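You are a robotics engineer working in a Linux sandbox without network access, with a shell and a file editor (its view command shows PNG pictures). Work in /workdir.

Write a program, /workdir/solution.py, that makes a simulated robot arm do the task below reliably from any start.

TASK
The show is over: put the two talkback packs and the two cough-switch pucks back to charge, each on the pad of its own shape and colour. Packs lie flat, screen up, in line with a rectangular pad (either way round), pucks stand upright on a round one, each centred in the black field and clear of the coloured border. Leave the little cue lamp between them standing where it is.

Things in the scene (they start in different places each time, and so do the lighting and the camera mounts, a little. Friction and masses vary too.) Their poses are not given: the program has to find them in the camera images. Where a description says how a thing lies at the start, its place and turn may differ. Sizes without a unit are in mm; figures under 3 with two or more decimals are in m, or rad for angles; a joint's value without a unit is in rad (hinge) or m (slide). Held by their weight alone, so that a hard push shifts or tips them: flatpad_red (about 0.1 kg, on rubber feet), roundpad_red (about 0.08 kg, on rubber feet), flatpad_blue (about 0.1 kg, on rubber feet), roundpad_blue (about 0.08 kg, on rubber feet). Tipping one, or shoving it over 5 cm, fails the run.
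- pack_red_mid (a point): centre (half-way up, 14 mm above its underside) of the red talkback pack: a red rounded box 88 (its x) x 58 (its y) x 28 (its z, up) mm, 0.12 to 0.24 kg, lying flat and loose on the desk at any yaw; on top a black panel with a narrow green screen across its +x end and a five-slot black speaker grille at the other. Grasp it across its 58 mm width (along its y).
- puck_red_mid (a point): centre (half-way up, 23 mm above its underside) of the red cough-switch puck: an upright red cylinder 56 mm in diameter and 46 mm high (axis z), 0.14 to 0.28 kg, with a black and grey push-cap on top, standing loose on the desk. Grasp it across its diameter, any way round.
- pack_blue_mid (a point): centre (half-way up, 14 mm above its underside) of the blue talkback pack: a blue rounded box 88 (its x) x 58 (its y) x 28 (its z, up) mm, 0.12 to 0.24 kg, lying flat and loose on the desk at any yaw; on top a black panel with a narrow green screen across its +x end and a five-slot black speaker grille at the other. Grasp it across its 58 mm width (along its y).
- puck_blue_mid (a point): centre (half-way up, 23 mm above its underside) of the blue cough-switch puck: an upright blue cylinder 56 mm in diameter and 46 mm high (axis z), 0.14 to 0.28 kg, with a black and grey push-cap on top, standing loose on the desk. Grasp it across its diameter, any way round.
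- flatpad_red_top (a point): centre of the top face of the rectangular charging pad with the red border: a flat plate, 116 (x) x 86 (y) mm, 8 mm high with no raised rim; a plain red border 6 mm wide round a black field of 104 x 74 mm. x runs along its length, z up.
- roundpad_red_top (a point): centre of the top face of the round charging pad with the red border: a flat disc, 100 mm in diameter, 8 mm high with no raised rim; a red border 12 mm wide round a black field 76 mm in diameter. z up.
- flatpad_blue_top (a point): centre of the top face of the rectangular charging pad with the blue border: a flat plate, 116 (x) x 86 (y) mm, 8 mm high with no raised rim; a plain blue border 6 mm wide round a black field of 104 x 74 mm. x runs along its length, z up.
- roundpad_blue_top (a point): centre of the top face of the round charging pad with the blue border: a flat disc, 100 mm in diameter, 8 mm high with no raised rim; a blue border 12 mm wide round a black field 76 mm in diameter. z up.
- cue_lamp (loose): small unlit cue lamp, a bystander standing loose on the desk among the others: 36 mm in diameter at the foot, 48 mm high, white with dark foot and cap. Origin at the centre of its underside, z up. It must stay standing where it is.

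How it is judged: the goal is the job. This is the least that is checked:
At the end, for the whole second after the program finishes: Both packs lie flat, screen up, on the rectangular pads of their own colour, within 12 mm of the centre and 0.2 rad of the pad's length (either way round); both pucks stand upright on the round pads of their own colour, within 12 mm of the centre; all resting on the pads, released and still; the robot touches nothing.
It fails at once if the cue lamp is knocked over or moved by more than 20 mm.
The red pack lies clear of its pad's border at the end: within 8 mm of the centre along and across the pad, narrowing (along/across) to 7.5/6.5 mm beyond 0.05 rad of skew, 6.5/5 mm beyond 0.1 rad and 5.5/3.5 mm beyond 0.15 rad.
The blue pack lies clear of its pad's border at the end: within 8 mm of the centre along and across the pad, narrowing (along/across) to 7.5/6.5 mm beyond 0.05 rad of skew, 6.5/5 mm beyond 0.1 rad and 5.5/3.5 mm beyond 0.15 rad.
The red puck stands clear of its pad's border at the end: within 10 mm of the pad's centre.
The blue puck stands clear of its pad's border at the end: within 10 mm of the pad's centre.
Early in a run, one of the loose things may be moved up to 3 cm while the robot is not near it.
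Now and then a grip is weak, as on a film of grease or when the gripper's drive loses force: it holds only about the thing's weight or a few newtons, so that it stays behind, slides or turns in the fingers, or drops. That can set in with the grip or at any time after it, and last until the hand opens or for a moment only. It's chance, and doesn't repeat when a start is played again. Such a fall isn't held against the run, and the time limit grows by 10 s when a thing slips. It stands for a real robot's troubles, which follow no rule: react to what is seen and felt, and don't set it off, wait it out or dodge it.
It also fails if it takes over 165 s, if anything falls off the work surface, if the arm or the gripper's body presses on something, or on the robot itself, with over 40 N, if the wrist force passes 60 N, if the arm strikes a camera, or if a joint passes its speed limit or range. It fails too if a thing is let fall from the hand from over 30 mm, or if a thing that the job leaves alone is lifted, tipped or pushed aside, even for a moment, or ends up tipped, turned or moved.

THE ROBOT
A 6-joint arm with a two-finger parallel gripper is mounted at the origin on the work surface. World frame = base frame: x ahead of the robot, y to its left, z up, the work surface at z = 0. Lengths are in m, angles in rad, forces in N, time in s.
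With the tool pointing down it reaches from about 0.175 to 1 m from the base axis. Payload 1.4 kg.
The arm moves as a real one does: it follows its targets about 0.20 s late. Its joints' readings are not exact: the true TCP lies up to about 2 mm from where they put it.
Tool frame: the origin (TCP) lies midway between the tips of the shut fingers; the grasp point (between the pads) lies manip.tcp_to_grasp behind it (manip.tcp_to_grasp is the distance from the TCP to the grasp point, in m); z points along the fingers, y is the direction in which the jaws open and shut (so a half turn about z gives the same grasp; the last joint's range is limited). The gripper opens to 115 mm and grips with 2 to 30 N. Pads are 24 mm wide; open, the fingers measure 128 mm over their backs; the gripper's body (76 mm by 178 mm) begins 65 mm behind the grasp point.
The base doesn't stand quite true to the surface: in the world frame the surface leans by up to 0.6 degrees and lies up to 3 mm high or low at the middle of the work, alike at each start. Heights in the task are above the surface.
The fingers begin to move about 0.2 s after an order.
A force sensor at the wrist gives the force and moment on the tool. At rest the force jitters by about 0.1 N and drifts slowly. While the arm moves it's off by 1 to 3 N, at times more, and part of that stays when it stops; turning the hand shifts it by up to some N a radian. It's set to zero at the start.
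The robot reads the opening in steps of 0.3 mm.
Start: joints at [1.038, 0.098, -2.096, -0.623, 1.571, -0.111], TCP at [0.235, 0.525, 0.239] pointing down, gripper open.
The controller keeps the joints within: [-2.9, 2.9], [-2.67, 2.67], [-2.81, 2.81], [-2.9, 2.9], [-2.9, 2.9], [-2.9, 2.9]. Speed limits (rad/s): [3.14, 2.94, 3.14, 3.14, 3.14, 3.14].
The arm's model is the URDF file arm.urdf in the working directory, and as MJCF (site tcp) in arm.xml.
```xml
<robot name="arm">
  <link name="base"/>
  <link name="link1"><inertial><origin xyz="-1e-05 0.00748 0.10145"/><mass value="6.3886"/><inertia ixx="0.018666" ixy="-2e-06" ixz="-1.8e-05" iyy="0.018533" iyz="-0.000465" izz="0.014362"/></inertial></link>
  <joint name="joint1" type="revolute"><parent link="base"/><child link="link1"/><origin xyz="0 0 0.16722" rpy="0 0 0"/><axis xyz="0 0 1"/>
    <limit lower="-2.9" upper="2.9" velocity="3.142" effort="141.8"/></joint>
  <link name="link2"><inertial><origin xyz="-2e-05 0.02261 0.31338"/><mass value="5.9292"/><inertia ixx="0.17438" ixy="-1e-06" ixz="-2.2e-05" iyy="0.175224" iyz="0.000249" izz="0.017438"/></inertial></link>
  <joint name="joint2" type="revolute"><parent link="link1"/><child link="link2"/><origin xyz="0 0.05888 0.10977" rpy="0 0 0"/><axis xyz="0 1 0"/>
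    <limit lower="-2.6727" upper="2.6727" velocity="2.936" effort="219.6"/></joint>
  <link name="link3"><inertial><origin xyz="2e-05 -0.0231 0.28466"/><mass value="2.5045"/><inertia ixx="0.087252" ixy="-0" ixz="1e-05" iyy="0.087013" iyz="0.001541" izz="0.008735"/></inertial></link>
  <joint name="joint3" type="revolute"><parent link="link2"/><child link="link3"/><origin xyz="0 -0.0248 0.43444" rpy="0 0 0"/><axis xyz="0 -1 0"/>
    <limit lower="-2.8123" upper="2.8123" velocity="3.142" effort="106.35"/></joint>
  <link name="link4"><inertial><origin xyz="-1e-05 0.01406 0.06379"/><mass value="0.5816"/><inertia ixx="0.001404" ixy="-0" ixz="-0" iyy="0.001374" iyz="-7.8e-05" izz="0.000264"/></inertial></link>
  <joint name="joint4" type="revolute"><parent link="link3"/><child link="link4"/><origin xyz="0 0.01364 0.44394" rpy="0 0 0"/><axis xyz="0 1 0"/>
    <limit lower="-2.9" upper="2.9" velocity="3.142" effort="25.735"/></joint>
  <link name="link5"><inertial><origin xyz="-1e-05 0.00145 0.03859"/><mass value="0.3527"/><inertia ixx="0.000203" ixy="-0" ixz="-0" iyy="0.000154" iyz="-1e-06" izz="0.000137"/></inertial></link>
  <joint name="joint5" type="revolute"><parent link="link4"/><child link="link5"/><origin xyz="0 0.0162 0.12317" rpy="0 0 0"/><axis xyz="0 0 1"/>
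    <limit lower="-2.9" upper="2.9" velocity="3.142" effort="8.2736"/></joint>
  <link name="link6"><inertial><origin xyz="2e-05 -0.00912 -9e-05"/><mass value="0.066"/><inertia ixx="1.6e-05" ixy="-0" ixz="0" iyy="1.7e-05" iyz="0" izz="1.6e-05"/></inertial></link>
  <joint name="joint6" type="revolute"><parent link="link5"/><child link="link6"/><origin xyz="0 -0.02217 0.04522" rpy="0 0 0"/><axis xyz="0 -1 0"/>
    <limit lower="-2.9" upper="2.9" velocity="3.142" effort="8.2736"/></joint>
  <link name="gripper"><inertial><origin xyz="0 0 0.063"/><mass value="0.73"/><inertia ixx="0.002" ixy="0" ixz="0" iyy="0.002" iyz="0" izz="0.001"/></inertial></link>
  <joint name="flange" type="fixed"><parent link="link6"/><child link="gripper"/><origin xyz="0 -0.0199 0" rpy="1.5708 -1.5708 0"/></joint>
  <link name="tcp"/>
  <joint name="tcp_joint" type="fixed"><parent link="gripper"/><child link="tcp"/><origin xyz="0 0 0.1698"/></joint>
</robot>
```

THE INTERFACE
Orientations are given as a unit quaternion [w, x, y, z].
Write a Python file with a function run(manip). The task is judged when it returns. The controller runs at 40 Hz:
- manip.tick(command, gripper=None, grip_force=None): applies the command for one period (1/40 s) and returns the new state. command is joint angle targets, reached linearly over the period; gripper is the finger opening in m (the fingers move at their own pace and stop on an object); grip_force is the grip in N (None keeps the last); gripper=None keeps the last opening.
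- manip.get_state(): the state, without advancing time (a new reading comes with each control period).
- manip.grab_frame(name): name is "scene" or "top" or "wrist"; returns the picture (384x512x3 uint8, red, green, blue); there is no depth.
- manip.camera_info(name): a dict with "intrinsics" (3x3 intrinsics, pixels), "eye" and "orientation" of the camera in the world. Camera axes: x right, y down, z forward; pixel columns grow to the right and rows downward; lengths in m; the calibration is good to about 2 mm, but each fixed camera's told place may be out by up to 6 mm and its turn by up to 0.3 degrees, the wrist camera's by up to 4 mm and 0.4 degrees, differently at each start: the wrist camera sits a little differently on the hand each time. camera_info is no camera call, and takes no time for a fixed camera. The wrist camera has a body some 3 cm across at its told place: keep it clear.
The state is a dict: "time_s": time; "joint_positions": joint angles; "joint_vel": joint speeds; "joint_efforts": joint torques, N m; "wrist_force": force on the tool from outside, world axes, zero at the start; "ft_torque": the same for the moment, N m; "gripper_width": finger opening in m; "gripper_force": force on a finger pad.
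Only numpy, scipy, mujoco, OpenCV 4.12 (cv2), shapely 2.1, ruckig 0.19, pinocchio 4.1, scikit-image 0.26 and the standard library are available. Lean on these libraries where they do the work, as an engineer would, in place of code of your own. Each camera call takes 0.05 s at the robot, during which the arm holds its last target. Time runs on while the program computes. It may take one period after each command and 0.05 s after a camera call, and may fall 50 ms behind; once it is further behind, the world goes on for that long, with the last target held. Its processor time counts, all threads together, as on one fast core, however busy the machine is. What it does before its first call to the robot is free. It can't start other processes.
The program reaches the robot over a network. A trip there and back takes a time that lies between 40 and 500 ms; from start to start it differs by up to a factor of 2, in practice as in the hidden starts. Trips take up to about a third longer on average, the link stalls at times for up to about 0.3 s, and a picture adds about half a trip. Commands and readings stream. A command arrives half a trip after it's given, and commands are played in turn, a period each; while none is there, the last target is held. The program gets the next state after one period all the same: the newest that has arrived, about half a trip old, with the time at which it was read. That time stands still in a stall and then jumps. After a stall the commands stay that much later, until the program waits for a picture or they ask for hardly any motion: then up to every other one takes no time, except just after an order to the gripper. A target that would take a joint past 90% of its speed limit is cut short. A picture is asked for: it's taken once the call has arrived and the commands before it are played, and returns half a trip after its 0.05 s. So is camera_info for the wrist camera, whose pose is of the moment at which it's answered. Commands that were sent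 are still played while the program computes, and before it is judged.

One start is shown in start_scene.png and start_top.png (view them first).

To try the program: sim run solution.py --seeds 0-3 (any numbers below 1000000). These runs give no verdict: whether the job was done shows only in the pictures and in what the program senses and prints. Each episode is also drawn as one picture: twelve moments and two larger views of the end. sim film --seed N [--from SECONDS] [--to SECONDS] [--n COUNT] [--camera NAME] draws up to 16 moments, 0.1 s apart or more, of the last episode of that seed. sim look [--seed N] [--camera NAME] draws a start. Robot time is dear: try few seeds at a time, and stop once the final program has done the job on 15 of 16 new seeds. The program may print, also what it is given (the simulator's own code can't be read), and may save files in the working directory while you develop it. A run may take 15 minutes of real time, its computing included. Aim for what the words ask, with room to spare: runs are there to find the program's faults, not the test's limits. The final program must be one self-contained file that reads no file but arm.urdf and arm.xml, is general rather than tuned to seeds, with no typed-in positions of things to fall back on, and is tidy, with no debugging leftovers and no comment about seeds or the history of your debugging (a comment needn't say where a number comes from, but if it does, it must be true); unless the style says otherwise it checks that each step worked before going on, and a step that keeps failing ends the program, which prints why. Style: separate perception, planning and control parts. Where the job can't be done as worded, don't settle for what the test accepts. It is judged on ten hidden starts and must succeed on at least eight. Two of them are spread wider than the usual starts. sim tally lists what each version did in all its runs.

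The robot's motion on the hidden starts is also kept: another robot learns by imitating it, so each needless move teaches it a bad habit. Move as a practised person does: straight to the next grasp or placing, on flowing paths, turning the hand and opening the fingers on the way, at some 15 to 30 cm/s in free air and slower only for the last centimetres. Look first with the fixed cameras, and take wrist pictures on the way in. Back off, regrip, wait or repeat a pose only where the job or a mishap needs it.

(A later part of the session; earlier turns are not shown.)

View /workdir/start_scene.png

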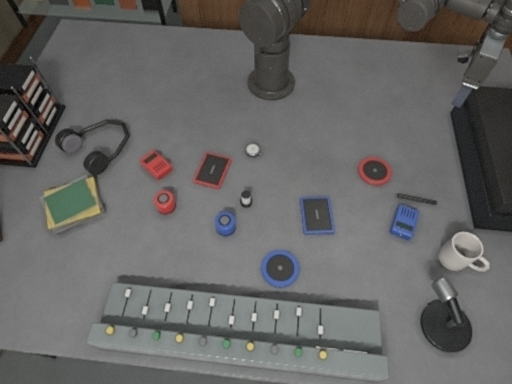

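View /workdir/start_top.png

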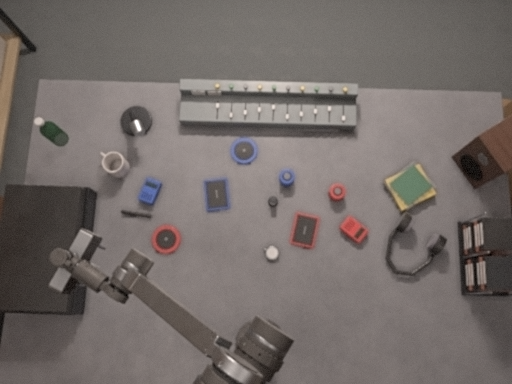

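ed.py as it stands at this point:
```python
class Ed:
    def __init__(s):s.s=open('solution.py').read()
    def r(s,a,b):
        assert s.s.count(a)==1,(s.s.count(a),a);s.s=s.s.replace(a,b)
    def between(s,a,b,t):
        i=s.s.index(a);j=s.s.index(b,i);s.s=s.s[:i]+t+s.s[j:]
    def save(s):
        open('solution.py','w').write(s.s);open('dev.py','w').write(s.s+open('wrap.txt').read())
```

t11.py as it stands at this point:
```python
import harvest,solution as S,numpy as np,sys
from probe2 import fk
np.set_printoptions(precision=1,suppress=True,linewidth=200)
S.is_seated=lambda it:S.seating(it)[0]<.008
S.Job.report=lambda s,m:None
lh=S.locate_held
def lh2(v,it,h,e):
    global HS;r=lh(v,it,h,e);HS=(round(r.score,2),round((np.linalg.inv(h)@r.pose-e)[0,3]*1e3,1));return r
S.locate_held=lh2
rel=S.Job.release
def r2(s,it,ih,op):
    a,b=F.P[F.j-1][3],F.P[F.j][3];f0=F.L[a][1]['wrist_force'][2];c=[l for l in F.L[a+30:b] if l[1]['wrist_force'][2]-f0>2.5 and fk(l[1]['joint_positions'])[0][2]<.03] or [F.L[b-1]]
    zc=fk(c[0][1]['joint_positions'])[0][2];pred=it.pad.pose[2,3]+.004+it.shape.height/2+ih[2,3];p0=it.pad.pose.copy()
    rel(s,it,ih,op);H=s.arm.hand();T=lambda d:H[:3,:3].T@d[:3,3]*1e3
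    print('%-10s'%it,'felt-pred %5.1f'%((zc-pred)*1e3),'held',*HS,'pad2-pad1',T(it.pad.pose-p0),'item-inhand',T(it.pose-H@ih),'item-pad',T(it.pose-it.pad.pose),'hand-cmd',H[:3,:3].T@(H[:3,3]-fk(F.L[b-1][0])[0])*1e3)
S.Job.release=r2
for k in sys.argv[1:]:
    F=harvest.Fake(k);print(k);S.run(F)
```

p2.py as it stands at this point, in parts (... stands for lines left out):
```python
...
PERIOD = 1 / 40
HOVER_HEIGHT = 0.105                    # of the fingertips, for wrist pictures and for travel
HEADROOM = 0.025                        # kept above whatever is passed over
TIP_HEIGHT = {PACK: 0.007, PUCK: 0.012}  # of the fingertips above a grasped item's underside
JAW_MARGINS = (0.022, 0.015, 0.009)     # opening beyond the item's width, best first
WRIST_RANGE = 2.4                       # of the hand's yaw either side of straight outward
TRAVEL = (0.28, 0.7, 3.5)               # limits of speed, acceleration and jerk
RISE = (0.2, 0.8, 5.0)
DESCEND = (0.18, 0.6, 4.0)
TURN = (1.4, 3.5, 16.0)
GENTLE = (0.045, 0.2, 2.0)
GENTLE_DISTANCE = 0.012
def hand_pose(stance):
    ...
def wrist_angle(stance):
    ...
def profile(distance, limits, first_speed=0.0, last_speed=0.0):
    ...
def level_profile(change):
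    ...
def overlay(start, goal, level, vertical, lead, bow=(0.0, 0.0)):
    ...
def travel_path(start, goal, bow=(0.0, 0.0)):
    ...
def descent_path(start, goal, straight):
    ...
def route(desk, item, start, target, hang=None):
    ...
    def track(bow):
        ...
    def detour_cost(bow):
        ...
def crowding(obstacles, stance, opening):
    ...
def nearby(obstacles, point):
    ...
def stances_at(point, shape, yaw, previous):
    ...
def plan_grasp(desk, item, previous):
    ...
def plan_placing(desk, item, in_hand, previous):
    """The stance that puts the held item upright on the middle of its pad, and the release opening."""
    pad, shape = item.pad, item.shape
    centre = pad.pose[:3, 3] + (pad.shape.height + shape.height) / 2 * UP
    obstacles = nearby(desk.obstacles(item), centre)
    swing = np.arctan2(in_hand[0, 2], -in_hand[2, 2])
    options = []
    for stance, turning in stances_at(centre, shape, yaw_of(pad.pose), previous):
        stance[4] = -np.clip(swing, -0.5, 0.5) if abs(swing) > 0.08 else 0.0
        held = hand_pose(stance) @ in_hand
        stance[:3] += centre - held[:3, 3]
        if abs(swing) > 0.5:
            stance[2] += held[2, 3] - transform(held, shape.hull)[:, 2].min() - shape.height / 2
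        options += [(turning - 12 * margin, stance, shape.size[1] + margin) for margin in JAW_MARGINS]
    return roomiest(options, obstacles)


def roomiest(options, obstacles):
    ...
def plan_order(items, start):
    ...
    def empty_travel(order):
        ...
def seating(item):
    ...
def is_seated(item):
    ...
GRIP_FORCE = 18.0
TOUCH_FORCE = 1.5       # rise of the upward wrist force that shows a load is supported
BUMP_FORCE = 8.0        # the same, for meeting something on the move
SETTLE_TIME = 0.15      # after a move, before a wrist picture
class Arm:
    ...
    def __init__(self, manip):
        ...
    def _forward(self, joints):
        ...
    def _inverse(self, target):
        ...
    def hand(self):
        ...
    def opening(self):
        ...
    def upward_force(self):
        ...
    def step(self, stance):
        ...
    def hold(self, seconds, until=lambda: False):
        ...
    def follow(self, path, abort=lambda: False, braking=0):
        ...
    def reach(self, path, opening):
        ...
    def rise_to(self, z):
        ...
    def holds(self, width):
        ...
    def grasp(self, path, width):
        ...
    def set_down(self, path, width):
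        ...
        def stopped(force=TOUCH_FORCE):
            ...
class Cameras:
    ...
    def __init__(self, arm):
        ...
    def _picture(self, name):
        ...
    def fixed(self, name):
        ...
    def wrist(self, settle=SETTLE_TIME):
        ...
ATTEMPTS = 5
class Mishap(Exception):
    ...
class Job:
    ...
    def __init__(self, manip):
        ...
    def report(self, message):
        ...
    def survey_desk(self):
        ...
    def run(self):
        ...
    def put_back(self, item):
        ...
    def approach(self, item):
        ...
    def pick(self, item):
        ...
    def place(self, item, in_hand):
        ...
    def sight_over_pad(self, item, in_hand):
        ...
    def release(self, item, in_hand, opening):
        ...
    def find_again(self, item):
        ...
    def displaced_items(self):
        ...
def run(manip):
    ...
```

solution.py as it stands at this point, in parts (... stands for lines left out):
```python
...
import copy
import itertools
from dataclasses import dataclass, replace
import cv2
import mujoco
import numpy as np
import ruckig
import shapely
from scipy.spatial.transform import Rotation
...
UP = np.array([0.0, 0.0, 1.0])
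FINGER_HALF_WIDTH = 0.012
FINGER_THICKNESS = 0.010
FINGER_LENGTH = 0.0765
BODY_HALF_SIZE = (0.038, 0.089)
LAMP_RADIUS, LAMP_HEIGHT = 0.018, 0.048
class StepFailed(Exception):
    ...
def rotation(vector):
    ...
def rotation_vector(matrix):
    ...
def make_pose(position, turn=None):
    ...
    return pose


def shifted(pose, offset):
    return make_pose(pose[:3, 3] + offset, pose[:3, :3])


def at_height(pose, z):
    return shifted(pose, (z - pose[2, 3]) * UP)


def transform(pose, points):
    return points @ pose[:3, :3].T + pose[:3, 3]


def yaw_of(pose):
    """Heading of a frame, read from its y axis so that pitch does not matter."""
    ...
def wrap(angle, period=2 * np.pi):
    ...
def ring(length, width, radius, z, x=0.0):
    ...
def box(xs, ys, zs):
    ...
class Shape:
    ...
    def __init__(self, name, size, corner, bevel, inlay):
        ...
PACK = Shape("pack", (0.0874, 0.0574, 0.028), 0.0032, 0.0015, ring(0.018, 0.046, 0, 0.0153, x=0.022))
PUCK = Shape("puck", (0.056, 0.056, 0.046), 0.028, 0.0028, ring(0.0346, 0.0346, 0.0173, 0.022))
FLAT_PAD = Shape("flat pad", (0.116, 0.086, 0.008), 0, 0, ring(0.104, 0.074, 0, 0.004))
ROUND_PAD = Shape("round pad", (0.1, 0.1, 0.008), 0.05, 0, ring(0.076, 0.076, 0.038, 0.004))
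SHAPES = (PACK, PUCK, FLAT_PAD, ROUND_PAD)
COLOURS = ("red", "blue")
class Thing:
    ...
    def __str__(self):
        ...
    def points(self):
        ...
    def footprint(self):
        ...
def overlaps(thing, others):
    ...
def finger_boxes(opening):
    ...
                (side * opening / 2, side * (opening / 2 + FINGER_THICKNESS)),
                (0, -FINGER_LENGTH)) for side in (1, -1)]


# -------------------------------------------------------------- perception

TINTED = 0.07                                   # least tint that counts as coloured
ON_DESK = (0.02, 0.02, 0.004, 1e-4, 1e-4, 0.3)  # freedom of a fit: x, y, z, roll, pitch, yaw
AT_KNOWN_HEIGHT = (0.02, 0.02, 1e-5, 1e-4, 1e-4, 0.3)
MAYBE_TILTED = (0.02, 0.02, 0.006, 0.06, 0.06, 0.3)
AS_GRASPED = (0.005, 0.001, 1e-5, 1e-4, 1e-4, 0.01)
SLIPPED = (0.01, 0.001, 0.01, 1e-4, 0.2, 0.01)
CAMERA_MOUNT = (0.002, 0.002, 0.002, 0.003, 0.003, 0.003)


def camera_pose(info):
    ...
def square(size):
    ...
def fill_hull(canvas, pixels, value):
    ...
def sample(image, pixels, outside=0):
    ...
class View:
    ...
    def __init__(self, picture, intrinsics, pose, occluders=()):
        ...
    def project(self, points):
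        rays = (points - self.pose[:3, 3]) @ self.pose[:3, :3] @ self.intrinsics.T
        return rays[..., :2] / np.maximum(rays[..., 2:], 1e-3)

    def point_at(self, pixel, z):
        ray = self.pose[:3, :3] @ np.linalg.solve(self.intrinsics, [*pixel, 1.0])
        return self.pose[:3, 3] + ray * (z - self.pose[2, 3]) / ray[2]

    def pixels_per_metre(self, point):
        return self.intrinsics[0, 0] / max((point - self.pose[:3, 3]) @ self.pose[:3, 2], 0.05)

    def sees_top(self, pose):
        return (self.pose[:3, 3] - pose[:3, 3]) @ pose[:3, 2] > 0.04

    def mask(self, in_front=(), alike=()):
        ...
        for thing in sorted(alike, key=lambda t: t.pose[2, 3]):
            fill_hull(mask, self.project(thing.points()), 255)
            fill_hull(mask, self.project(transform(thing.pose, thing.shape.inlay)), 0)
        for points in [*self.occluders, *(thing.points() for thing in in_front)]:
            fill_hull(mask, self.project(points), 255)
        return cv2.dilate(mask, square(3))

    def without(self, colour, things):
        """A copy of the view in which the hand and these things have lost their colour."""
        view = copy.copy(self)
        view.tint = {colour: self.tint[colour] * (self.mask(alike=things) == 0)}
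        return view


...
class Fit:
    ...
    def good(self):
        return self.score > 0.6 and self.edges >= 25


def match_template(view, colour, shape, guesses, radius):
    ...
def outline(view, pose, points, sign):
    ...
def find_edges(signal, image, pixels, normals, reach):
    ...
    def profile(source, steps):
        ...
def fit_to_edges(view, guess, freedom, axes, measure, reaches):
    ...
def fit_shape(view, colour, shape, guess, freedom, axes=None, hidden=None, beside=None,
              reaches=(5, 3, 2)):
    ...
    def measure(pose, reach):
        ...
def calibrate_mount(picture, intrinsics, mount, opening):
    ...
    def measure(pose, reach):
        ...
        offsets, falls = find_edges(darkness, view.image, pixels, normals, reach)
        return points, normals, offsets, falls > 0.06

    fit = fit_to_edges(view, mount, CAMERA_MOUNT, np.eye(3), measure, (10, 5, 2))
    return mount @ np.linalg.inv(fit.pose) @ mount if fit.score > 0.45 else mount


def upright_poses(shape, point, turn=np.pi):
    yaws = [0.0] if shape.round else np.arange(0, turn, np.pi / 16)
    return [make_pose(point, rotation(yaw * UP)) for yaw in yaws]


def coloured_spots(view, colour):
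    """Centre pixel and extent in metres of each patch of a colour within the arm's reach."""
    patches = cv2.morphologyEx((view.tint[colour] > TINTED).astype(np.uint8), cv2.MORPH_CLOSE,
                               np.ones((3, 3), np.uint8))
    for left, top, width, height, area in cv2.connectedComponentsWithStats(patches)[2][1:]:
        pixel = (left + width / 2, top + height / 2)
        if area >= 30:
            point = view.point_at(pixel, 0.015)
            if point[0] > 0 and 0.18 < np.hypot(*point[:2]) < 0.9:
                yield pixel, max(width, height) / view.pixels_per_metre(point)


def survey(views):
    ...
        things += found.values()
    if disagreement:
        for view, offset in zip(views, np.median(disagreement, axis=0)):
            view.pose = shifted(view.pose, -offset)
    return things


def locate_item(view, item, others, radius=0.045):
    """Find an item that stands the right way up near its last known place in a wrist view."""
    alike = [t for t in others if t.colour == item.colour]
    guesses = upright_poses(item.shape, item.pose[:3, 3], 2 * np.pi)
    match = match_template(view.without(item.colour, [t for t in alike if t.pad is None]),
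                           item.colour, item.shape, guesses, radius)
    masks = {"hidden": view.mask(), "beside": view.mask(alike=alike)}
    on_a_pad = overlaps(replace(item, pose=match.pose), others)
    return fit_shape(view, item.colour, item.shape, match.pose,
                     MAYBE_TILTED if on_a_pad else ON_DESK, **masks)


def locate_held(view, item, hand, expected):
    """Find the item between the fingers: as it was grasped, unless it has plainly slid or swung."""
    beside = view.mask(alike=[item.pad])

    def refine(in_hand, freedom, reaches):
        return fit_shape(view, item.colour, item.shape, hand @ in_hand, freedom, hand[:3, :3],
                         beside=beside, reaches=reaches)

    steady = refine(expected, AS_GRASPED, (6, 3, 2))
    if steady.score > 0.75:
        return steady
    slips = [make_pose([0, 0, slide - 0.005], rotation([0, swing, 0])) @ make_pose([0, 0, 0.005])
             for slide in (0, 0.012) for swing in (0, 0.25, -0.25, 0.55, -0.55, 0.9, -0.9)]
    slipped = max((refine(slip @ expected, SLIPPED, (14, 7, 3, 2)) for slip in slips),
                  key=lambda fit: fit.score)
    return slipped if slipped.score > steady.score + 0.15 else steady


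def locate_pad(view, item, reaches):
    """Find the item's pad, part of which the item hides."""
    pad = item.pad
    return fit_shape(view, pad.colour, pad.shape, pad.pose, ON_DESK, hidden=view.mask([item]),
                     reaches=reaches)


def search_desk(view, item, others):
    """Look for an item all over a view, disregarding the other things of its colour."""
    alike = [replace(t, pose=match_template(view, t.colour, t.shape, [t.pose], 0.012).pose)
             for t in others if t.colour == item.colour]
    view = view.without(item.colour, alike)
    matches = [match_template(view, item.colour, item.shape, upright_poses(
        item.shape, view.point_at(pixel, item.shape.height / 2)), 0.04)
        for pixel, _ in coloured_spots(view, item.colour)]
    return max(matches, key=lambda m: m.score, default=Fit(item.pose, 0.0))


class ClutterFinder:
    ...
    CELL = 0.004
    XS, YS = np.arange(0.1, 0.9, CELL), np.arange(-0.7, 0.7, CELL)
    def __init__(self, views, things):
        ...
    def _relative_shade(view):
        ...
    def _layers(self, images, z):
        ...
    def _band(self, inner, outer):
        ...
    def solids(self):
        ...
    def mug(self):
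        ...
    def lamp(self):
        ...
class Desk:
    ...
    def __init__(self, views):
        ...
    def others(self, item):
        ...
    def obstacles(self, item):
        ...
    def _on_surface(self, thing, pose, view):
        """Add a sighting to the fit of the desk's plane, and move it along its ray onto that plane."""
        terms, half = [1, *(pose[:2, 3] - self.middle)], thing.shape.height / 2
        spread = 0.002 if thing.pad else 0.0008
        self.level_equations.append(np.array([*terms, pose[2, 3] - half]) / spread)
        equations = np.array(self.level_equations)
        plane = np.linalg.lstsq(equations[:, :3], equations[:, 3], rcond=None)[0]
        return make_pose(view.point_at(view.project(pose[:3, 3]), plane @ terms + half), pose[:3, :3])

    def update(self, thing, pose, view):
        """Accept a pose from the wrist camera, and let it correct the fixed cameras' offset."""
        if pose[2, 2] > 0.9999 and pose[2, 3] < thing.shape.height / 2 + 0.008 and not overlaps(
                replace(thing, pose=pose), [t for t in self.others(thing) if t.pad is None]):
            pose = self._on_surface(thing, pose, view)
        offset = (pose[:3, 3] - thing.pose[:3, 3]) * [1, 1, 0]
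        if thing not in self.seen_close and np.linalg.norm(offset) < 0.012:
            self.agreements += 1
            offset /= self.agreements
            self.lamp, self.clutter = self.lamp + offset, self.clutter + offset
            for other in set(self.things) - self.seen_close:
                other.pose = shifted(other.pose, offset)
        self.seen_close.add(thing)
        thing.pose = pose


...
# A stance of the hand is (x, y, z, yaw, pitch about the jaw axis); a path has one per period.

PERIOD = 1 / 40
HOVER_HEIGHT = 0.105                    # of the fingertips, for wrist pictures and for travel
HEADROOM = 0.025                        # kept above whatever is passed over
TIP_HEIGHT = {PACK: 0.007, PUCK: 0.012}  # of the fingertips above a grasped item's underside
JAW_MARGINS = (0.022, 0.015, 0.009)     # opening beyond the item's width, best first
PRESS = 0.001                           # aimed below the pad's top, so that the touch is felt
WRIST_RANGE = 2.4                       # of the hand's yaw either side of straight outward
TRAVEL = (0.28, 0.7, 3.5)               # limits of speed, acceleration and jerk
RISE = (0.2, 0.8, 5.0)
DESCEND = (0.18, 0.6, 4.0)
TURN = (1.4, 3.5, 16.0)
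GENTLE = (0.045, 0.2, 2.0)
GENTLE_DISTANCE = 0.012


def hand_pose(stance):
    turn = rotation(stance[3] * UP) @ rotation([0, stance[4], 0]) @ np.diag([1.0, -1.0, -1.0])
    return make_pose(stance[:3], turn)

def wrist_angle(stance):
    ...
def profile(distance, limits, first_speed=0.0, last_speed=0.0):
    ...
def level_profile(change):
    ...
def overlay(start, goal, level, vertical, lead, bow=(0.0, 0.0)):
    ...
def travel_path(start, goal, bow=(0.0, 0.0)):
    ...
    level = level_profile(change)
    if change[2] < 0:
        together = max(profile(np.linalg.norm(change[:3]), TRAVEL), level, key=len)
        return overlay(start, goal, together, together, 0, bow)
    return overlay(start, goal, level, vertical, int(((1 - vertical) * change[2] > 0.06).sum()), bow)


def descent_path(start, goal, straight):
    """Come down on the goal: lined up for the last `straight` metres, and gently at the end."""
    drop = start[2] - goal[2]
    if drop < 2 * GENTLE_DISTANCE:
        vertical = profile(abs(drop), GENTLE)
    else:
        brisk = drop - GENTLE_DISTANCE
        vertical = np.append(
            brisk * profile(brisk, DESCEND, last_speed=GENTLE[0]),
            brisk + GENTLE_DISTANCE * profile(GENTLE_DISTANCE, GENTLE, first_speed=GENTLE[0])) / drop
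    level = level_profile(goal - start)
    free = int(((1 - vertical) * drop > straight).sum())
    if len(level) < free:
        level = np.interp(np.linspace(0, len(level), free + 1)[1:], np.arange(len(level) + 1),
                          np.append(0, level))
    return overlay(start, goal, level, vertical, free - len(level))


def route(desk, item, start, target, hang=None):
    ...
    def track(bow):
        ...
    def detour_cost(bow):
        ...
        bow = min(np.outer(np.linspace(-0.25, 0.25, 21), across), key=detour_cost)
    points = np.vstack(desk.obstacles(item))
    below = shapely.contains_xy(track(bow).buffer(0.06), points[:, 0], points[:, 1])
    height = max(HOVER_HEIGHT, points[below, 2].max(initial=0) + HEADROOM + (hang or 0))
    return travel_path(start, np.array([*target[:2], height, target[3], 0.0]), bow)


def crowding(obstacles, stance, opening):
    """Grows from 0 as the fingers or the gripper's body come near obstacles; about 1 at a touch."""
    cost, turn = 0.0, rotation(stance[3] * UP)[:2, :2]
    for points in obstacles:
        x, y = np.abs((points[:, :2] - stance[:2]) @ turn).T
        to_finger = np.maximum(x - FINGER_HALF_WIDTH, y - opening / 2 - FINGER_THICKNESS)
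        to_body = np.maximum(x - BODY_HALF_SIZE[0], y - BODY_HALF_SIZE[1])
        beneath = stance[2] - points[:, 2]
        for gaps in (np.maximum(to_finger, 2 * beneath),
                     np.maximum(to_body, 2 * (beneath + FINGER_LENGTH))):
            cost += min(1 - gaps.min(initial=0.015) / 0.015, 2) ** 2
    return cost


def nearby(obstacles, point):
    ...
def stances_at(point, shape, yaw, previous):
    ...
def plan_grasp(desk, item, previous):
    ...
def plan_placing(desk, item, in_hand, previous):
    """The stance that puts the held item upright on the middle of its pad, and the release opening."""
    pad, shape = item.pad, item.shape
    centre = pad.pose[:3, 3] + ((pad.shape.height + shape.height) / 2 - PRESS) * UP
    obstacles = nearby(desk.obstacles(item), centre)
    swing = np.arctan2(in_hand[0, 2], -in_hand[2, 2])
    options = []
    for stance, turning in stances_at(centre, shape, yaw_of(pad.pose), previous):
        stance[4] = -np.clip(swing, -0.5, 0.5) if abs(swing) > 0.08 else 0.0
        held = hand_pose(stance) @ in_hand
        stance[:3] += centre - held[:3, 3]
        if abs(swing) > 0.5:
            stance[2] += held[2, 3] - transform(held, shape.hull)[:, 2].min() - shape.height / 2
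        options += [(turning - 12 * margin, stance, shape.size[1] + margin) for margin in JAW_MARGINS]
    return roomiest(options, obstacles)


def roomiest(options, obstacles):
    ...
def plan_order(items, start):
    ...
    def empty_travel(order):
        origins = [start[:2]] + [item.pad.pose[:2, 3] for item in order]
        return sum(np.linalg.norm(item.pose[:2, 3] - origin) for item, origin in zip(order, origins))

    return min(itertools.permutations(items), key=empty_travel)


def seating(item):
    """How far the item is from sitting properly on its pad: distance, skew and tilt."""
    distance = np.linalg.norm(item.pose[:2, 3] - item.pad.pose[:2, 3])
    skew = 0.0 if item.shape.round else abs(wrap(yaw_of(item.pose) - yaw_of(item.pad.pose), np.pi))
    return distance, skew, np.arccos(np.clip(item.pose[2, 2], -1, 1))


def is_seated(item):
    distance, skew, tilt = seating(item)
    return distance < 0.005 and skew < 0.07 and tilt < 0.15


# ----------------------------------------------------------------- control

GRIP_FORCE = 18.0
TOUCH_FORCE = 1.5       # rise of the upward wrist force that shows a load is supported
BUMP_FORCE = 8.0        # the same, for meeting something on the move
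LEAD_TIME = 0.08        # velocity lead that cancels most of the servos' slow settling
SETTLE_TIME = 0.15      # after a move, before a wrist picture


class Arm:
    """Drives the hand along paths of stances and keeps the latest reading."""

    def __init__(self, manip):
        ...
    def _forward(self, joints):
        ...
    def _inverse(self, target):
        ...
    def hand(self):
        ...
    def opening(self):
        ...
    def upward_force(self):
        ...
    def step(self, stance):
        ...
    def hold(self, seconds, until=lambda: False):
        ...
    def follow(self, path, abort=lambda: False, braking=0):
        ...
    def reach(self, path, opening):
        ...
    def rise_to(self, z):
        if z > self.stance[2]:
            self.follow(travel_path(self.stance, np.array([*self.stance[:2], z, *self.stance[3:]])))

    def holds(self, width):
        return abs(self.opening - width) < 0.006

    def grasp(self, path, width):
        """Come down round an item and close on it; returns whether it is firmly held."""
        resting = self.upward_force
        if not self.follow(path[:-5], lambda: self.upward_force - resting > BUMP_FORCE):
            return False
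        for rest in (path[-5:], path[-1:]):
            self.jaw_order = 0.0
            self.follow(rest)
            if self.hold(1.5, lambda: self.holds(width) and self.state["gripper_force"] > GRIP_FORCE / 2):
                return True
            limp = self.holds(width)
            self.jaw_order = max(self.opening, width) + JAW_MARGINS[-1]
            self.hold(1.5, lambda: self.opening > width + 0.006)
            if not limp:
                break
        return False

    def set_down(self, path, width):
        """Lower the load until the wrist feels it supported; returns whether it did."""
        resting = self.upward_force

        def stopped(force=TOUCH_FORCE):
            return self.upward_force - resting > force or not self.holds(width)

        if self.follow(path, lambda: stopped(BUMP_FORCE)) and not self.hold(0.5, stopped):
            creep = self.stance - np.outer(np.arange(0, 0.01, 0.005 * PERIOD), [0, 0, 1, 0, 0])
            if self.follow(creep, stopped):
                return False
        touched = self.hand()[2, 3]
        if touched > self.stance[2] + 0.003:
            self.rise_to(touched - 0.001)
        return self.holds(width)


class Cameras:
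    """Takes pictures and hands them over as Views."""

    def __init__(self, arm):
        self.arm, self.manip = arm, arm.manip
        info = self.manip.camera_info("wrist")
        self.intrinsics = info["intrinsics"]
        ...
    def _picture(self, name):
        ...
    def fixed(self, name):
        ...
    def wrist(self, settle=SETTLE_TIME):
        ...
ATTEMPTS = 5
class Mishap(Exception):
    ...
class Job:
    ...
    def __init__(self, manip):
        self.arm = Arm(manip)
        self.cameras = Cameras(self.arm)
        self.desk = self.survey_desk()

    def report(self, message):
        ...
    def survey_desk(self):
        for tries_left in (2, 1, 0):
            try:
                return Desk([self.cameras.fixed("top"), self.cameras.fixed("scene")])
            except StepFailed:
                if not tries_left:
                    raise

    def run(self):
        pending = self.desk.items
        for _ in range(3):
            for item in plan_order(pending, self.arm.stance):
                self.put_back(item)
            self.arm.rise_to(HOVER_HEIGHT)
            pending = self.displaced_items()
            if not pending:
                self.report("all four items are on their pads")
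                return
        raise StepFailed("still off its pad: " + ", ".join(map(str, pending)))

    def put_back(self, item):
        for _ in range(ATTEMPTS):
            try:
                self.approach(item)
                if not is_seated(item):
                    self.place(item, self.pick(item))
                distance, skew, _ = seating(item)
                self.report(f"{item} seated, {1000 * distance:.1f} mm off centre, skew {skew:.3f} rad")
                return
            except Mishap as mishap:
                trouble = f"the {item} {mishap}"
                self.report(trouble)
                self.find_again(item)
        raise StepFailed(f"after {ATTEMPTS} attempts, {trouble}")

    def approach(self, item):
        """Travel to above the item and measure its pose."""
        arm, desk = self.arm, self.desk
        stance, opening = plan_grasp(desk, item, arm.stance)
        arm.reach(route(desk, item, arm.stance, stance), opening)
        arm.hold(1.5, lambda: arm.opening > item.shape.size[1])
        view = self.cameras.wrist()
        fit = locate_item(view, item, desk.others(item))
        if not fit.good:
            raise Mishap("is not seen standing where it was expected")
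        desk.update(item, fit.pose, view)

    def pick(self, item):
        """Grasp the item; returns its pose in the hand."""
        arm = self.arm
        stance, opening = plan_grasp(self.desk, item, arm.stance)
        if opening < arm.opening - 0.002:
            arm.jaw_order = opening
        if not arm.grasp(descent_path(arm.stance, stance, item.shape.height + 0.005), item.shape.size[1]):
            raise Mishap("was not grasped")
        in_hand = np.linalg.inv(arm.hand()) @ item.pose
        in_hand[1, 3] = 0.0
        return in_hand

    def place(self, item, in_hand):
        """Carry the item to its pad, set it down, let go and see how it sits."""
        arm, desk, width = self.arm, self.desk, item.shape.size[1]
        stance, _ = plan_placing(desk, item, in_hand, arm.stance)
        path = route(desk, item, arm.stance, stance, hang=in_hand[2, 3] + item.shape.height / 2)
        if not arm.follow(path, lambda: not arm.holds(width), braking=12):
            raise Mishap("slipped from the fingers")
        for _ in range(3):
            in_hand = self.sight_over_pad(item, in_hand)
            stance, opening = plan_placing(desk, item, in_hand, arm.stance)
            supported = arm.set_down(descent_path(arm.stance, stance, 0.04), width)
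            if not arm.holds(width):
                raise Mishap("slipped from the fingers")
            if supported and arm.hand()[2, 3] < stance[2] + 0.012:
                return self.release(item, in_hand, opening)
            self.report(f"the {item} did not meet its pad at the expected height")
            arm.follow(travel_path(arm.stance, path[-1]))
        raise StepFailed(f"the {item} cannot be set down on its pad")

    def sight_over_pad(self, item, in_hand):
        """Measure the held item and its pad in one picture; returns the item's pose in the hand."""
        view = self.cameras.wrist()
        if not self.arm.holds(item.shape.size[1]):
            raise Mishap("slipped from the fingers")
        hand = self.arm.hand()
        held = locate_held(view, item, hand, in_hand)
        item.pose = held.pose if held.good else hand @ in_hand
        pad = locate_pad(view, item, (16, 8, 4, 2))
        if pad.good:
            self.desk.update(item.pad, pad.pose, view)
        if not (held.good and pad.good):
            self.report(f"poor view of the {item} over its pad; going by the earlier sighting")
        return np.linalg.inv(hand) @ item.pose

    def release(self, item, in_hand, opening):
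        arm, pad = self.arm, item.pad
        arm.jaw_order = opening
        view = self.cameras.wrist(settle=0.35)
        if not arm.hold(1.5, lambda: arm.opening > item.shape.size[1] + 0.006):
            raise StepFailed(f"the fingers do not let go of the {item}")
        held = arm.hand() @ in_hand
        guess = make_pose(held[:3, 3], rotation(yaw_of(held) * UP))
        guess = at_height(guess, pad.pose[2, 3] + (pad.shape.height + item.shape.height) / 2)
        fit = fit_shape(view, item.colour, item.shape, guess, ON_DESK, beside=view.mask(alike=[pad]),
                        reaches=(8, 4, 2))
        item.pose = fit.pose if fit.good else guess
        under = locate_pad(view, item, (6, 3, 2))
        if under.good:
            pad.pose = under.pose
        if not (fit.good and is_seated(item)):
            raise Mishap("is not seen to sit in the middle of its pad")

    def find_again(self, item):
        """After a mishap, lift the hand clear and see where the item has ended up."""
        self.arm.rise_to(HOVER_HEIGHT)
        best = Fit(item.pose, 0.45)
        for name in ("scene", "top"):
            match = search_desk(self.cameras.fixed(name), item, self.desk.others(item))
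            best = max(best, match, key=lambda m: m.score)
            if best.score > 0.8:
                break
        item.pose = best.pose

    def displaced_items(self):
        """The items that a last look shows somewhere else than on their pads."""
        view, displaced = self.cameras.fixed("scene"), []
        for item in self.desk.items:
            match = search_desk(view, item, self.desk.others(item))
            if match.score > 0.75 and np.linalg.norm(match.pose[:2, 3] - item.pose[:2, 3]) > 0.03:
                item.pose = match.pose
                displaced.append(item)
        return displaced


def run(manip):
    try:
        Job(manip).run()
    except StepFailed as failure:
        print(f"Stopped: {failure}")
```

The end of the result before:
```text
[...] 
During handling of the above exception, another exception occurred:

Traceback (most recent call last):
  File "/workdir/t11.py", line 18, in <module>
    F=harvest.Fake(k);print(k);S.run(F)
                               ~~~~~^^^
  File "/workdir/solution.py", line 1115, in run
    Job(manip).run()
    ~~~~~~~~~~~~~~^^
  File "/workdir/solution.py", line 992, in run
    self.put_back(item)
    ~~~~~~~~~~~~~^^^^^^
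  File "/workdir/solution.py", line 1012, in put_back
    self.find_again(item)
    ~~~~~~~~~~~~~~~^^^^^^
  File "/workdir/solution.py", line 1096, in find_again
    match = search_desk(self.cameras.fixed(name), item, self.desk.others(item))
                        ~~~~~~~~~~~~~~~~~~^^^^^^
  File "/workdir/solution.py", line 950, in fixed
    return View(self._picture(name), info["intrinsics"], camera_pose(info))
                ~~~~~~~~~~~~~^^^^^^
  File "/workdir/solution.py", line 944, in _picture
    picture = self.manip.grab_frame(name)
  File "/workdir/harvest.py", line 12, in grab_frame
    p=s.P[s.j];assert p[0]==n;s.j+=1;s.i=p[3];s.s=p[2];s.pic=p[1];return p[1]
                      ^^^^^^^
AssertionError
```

```bash
cd /workdir; python - <<'E'
from ed import Ed
e=Ed()
e.r("self.score > 0.6 and self.edges >= 25","self.score > 0.7 and self.edges >= 50")
e.r("MAYBE_TILTED = (0.02, 0.02, 0.006, 0.06, 0.06, 0.3)","PROPPED_UP = (0.02, 0.02, 0.01, 0.1, 0.1, 0.3)")
e.between("def locate_item","def locate_held",'''def locate_item(view, item, others):
    """Find an item that is the right way up, near its last known place, in a wrist view."""
    shape, alike = item.shape, [t for t in others if t.colour == item.colour]
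    guesses = upright_poses(shape, item.pose[:3, 3], np.arange(32) * np.pi / 16)
    guess = match_template(view.without(item.colour, alike=alike), item.colour, shape, guesses,
                           SEARCH_RADIUS).pose
    masks = {"hidden": view.mask(), "beside": view.mask(alike=alike)}
    level = fit_shape(view, item.colour, shape, guess, ON_DESK, **masks)
    if level.score > 0.88:
        return level
    fits = []
    for z, yaw in itertools.product((0.0, 0.008, 0.025), [0] if shape.round else [0, np.pi]):
        start = view.slid_to(guess, z + shape.height / 2) @ make_pose([0, 0, 0], rotation(yaw * UP))
        fits += [fit_shape(view, item.colour, shape, start, freedom, reaches=(10, 5, 3, 2), **masks)
                 for freedom in (ON_DESK, PROPPED_UP)]
    return max([level, *fits], key=lambda fit: fit.score + 0.06 * is_level(fit.pose))


''')
e.r("if steady.score > 0.75:","if steady.score > 0.82:")
e.r("steady.score + 0.15","steady.score + 0.12")
e.between("def locate_pad","def search_desk",'''def locate_pad(view, item):
    """Find the item's pad, part of which the item hides, near its last known place."""
    pad = item.pad
    guesses = upright_poses(pad.shape, pad.pose[:3, 3], yaw_of(pad.pose) + np.linspace(-0.5, 0.5, 11))
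    match = match_template(view.without(pad.colour, in_front=[item]), pad.colour, pad.shape, guesses,
                           SEARCH_RADIUS)
    fits = [fit_shape(view, pad.colour, pad.shape, guess, ON_DESK, hidden=view.mask([item]),
                      reaches=(8, 4, 2)) for guess in (pad.pose, match.pose)]
    return max(fits, key=lambda fit: fit.edges)


def locate_on_pad(view, item):
    """Refine the pose of an item that has just been set down on its pad."""
    pad = item.pad
    height = pad.pose[2, 3] + (pad.shape.height + item.shape.height) / 2
    guess = make_pose([*item.pose[:2, 3], height], rotation(yaw_of(item.pose) * UP))
    return fit_shape(view, item.colour, item.shape, guess, AT_KNOWN_HEIGHT,
                     beside=view.mask(alike=[pad]), reaches=(10, 5, 3, 2))


''')
e.between("    def without(","        return view\n",'''    def without(self, colour, in_front=(), alike=()):
        """A copy of the view in which everything under the mask has lost its colour."""
        view = copy.copy(self)
        view.tint = {colour: self.tint[colour] * (self.mask(in_front, alike) == 0)}
''')
e.r("view.without(item.colour, alike)","view.without(item.colour, alike=alike)")
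e.r("    def pixels_per_metre",'''    def slid_to(self, pose, z):
        """The pose moved along its line of sight to height z."""
        return make_pose(self.point_at(self.project(pose[:3, 3]), z), pose[:3, :3])

    def pixels_per_metre''')
e.r("make_pose(view.point_at(view.project(pose[:3, 3]), plane @ terms + half), pose[:3, :3])","view.slid_to(pose, plane @ terms + half)")
e.between("def upright_poses","def coloured_spots",'''def upright_poses(shape, point, yaws=HALF_TURN):
    return [make_pose(point, rotation(yaw * UP)) for yaw in ([0.0] if shape.round else yaws)]


''')
e.r("ON_DESK = (","SEARCH_RADIUS = 0.045                           # round a thing's last known place\nHALF_TURN = np.arange(16) * np.pi / 16\nON_DESK = (")
e.between("def at_height","def transform",'''def is_level(pose):
    return pose[2, 2] > 0.9999


''')
e.between("        if pose[2, 2] > 0.9999 and","            pose = self._on_surface",'''        pads = [other for other in self.others(thing) if other.pad is None]
        raised = pose[2, 3] > thing.shape.height / 2 + 0.008 or overlaps(replace(thing, pose=pose), pads)
        if is_level(pose) and not raised:
''')
e.r("PRESS = 0.001                           # aimed below the pad's top, so that the touch is felt\n","")
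e.r("((pad.shape.height + shape.height) / 2 - PRESS) * UP","(pad.shape.height + shape.height) / 2 * UP")
e.r("DESCEND = (0.18, 0.6, 4.0)","DESCEND = (0.18, 0.55, 3.5)")
e.r("GENTLE = (0.045, 0.2, 2.0)\nGENTLE_DISTANCE = 0.012","GENTLE = (0.012, 0.045)                 # length and speed of the last part of a descent\nWARY = (0.045, 0.02)                    # the same, with a load that may fall out")
e.between("def descent_path","    level = level_profile(goal - start)",'''def descent_path(start, goal, straight, ending=GENTLE):
    """Come down on the goal: lined up for the last `straight` metres, and slowly at the end."""
    drop, (slow, speed) = start[2] - goal[2], ending
    limits = (speed, 0.2, 2.0)
    if drop < slow + 0.012:
        vertical = profile(abs(drop), limits)
    else:
        brisk = drop - slow
        vertical = np.append(brisk * profile(brisk, DESCEND, last_speed=speed),
                             brisk + slow * profile(slow, limits, first_speed=speed)) / drop
''')
e.between("    def set_down","class Cameras",'''    def set_down(self, plan, width, secure):
        """Lower the load along plan(ending) until it is felt to be supported; returns whether it is.

        A load that has shifted, or whose grip sags, is lowered warily: were it to fall out,
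        the fingers would shut and come down on top of it.
        """
        resting = self.upward_force

        def stopped(force):
            return self.upward_force - resting > force or not self.holds(width)

        arrived = secure and self.grips_firmly() and self.follow(
            plan(GENTLE), lambda: stopped(BUMP_FORCE) or not self.grips_firmly())
        if not arrived and not stopped(BUMP_FORCE):
            arrived = self.follow(plan(WARY), lambda: stopped(BUMP_FORCE))
        if arrived:
            aim = self.stance[2]
            creep = self.stance - np.outer(np.arange(0, 0.01, CREEP_SPEED * PERIOD), [0, 0, 1, 0, 0])
            if self.follow(creep, lambda: stopped(
                    TOUCH_FORCE if self.hand()[2, 3] < aim + 0.004 else BUMP_FORCE)):
                return False
        if not self.holds(width):
            return False
        touched = self.hand()[2, 3]
        if touched > self.stance[2] + 0.004:
            self.rise_to(touched - 0.001)
        return True


''')
e.r("    def grasp(self",'''    def grips_firmly(self):
        return self.state["gripper_force"] > 0.8 * GRIP_FORCE

    def grasp(self''')
e.r('self.state["gripper_force"] > GRIP_FORCE / 2',"self.grips_firmly()")
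e.r("LEAD_TIME = 0.08 ","CREEP_SPEED = 0.003     # while feeling for the pad\nLEAD_TIME = 0.08 ")
e.r("def seating(item):",'''def squared_in_jaws(in_hand):
    """An item's pose in the hand once the jaws have centred it and turned it square to them."""
    z = in_hand[:3, 2] * [1, 0, 1]
    z /= np.linalg.norm(z)
    y = np.array([0, np.copysign(1, in_hand[1, 1]), 0])
    return make_pose(in_hand[:3, 3] * [1, 0, 1], np.column_stack([np.cross(y, z), y, z]))


def seating(item):''')
e.r("distance < 0.005 and","distance < 0.0055 and")
e.between("    def run(self):","def run(manip)",'''    def run(self):
        pending = self.desk.items
        for _ in range(3):
            for item in plan_order(pending, self.arm.stance):
                self.put_back(item)
            self.arm.rise_to(HOVER_HEIGHT)
            self.look_over_result()
            pending = [item for item in self.desk.items if item not in self.seated]
            if not pending:
                self.report("all four items are on their pads")
                return
        raise StepFailed("still off its pad: " + ", ".join(map(str, pending)))

    def put_back(self, item):
        for _ in range(ATTEMPTS):
            try:
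                self.approach(item)
                if not is_seated(item):
                    self.place(item, self.pick(item))
            except Mishap as mishap:
                trouble = f"the {item} {mishap}"
                self.report(trouble)
                self.find_again(item)
            else:
                distance, skew, _ = seating(item)
                self.report(f"{item} seated, {1000 * distance:.1f} mm off centre, skew {skew:.3f} rad")
                self.seated.add(item)
                return
        raise StepFailed(f"after {ATTEMPTS} attempts, {trouble}")

    def approach(self, item):
        """Travel to above the item and measure its pose."""
        arm, desk = self.arm, self.desk
        stance, opening = plan_grasp(desk, item, arm.stance)
        arm.reach(route(desk, item, arm.stance, stance), opening)
        view = self.cameras.wrist()
        fit = locate_item(view, item, desk.others(item))
        if not fit.good:
            raise Mishap("is not seen the right way up where it was expected")
        desk.update(item, fit.pose, view)
        if overlaps(item, [item.pad]):
            self.sight_pad(item, view)

    def pick(self, item):
        """Grasp the item; returns its pose in the hand."""
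        arm, width = self.arm, item.shape.size[1]
        stance, opening = plan_grasp(self.desk, item, arm.stance)
        self.await_open_jaws(width)
        if opening < arm.opening - 0.002:
            arm.jaw_order = opening
        if not arm.grasp(descent_path(arm.stance, stance, item.shape.height + 0.005), width):
            raise Mishap("was not grasped")
        return squared_in_jaws(np.linalg.inv(arm.hand()) @ item.pose)

    def place(self, item, grasped):
        """Carry the item to its pad, set it down, let go and see how it sits."""
        arm, desk, width = self.arm, self.desk, item.shape.size[1]
        stance, _ = plan_placing(desk, item, grasped, arm.stance)
        path = route(desk, item, arm.stance, stance, hang=grasped[2, 3] + item.shape.height / 2)
        for viewpoint in viewpoints(path[-1]):
            arm.follow(path, lambda: not arm.holds(width), braking=12)
            self.check_held(item)
            view = self.cameras.wrist()
            self.check_held(item)
            held = locate_held(view, item, arm.hand(), grasped)
            item.pose = held.pose
            in_hand = np.linalg.inv(arm.hand()) @ held.pose
            secure = held.good and np.allclose(in_hand[2], grasped[2], atol=0.002)
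            if not secure:
                self.report(f"the {item} has shifted in the fingers")
            if self.sight_pad(item, view):
                stance, opening = plan_placing(desk, item, in_hand, arm.stance)
                supported = arm.set_down(lambda ending: descent_path(arm.stance, stance, 0.04, ending),
                                         width, secure)
                self.check_held(item)
                if supported and arm.stance[2] < stance[2] + 0.022:
                    self.release(item, in_hand, opening)
                    return
            self.report(f"the {item.pad} was not where it was expected; looking again")
            path = travel_path(arm.stance, viewpoint)
        raise StepFailed(f"the {item} cannot be set down on its pad")

    def check_held(self, item):
        if not self.arm.holds(item.shape.size[1]):
            raise Mishap("slipped from the fingers")

    def await_open_jaws(self, width):
        if not self.arm.hold(2.0, lambda: self.arm.opening > width + 0.006):
            raise StepFailed("the fingers do not open")

    def sight_pad(self, item, view):
        """Measure the item's pad in a wrist view; returns whether it was seen well."""
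        fit = locate_pad(view, item)
        if fit.good:
            self.desk.update(item.pad, fit.pose, view)
        return fit.good

    def release(self, item, in_hand, opening):
        self.arm.jaw_order = opening
        view = self.cameras.wrist(settle=0.3)
        self.await_open_jaws(item.shape.size[1])
        item.pose = self.arm.hand() @ in_hand
        self.sight_pad(item, view)
        fit = locate_on_pad(view, item)
        item.pose = fit.pose
        if not (fit.good and is_seated(item)):
            raise Mishap("is not seen to sit in the middle of its pad")

    def find_again(self, item):
        """After a mishap, lift the hand clear and see where the item has ended up."""
        self.arm.rise_to(HOVER_HEIGHT)
        best = Fit(make_pose([*item.pose[:2, 3], item.shape.height / 2],
                             rotation(yaw_of(item.pose) * UP)), 0.45)
        for name in ("scene", "top"):
            match = search_desk(self.cameras.fixed(name), item, self.desk.others(item))
            best = max(best, match, key=lambda m: m.score)
            if best.score > 0.78:
                break
        item.pose = best.pose
        # Whatever it may have knocked against must be looked at again.
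        self.seated = {other for other in self.seated
                       if other.footprint().distance(item.footprint()) > 0.02}

    def look_over_result(self):
        """Strike off any item that the scene camera shows somewhere else than on its pad."""
        view = self.cameras.fixed("scene")
        for item in self.desk.items:
            match = search_desk(view, item, self.desk.others(item))
            if match.score > 0.75 and np.linalg.norm(match.pose[:2, 3] - item.pose[:2, 3]) > 0.03:
                item.pose = match.pose
                self.seated.discard(item)


''')
e.r("        self.desk = self.survey_desk()\n","        self.desk = self.survey_desk()\n        self.seated = set()\n")
e.r("def crowding(",'''def viewpoints(hover):
    """Stances higher up and further back, from which a held item hides less of its pad."""
    back = -hand_pose(hover)[:2, 0]
    return [hover + [*(distance * back), 0.02, 0, 0] for distance in (0.035, 0.06, 0.06)]


def crowding(''')
e.r("    return [hover + [*(distance * back), 0.02, 0, 0] for distance in (0.035, 0.06, 0.06)]","    return hover + [*(distance * back), 0.02, 0, 0]")
e.r('''def viewpoints(hover):
    """Stances higher''','''def stepped_back(hover, distance):
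    """A stance higher''')
e.r("        for viewpoint in viewpoints(path[-1]):","        hover = path[-1]\n        for look in (1, 2, 3):")
e.r("travel_path(arm.stance, viewpoint)","travel_path(arm.stance, stepped_back(hover, 0.03 * look))")
w=open('wrap.txt').read().replace(",'fit_shape'):_spy",",'locate_on_pad'):_spy").replace("if name!='fit_shape' or k.get('reaches')==(8,4,2):","if r.score<(.65 if name=='search_desk' else .88) or not is_level(r.pose):")
open('wrap.txt','w').write(w)
e.save()
E
python t11.py 76667 7015 72828 61097 && sim run dev.py --seeds 6-11
```

```text
76667
blue pack  felt-pred  -0.1 held 0.99 -0.5 pad2-pad1 [-0.7 -0.4  0.1] item-inhand [ 2.2  0.7 -1.7] item-pad [  1.9   0.9 -18. ] hand-cmd [-0.8 -0.2  0.7]
red pack   felt-pred  -0.7 held 0.98 -1.1 pad2-pad1 [-1.  -1.2  0.2] item-inhand [ 1.5  0.  -2.9] item-pad [  4.4   1.4 -18. ] hand-cmd [0.2 0.2 0.1]
blue puck  felt-pred   0.3 held 0.95 -1.9 pad2-pad1 [0.4 0.1 0.2] item-inhand [ 0.3 -0.2 -0.8] item-pad [ -1.2  -0.3 -27. ] hand-cmd [ 0.4 -0.2 -0.2]
red puck   felt-pred  -0.5 held 0.92 -1.6 pad2-pad1 [-0.   0.6 -0.1] item-inhand [ 0.6  0.3 -0.6] item-pad [ -0.6  -0.7 -27. ] hand-cmd [ 0.2 -0.5 -0.4]
7015
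blue puck  felt-pred  -1.8 held 0.93 -2.2 pad2-pad1 [ 0.6 -0.1  0.1] item-inhand [ 1.6 -0.2 -2.6] item-pad [ -0.4   0.6 -27. ] hand-cmd [-0.1  0.5 -0.4]
red puck   felt-pred  -1.0 held 0.98 -0.7 pad2-pad1 [-0.3  0.2  0.1] item-inhand [ 0.9  0.1 -2.2] item-pad [  0.6   0.6 -27. ] hand-cmd [ 0.5  0.3 -0.5]
blue pack  felt-pred   1.0 held 1.0 -0.5 pad2-pad1 [-0.5 -0.4 -0.1] item-inhand [ 0.7 -0.  -0.8] item-pad [  1.3   0.5 -18. ] hand-cmd [ 0.6  0.1 -0.4]
red pack   felt-pred   0.6 held 1.0 0.3 pad2-pad1 [-0.4 -0.5  0.1] item-inhand [ 0.4 -0.  -0.7] item-pad [  2.6   0.7 -18. ] hand-cmd [ 0.5  0.2 -0.3]
72828
red pack   felt-pred  -0.7 held 0.91 0.4 pad2-pad1 [-0.6 -0.2  0.3] item-inhand [ 0.7 -0.4 -2.8] item-pad [  1.1  -0.  -18. ] hand-cmd [0.1 0.2 0.3]
blue pack  felt-pred  -0.6 held 0.85 0.4 pad2-pad1 [-0.1 -0.3 -0.1] item-inhand [ 2.1  0.4 -2.1] item-pad [  1.2   0.4 -18. ] hand-cmd [-0.4 -0.2  0.4]
blue puck  felt-pred   0.8 held 0.98 -1.1 pad2-pad1 [ 0.4 -0.2  0.1] item-inhand [-0.1 -0.2 -0.4] item-pad [ -1.7  -0.2 -27. ] hand-cmd [ 0.1 -0.5 -0.4]
Traceback (most recent call last):
  File "/workdir/t11.py", line 18, in <module>
    F=harvest.Fake(k);print(k);S.run(F)
                               ~~~~~^^^
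  File "/workdir/solution.py", line 1179, in run
    Job(manip).run()
    ~~~~~~~~~~~~~~^^
  File "/workdir/solution.py", line 1047, in run
    self.put_back(item)
    ~~~~~~~~~~~~~^^^^^^
  File "/workdir/solution.py", line 1059, in put_back
    self.approach(item)
    ~~~~~~~~~~~~~^^^^^^
  File "/workdir/solution.py", line 1078, in approach
    view = self.cameras.wrist()
  File "/workdir/solution.py", line 1008, in wrist
    picture = self._picture("wrist")
  File "/workdir/solution.py", line 998, in _picture
    picture = self.manip.grab_frame(name)
  File "/workdir/harvest.py", line 12, in grab_frame
    p=s.P[s.j];assert p[0]==n;s.j+=1;s.i=p[3];s.s=p[2];s.pic=p[1];return p[1]
      ~~~^^^^^
IndexError: list index out of range
```

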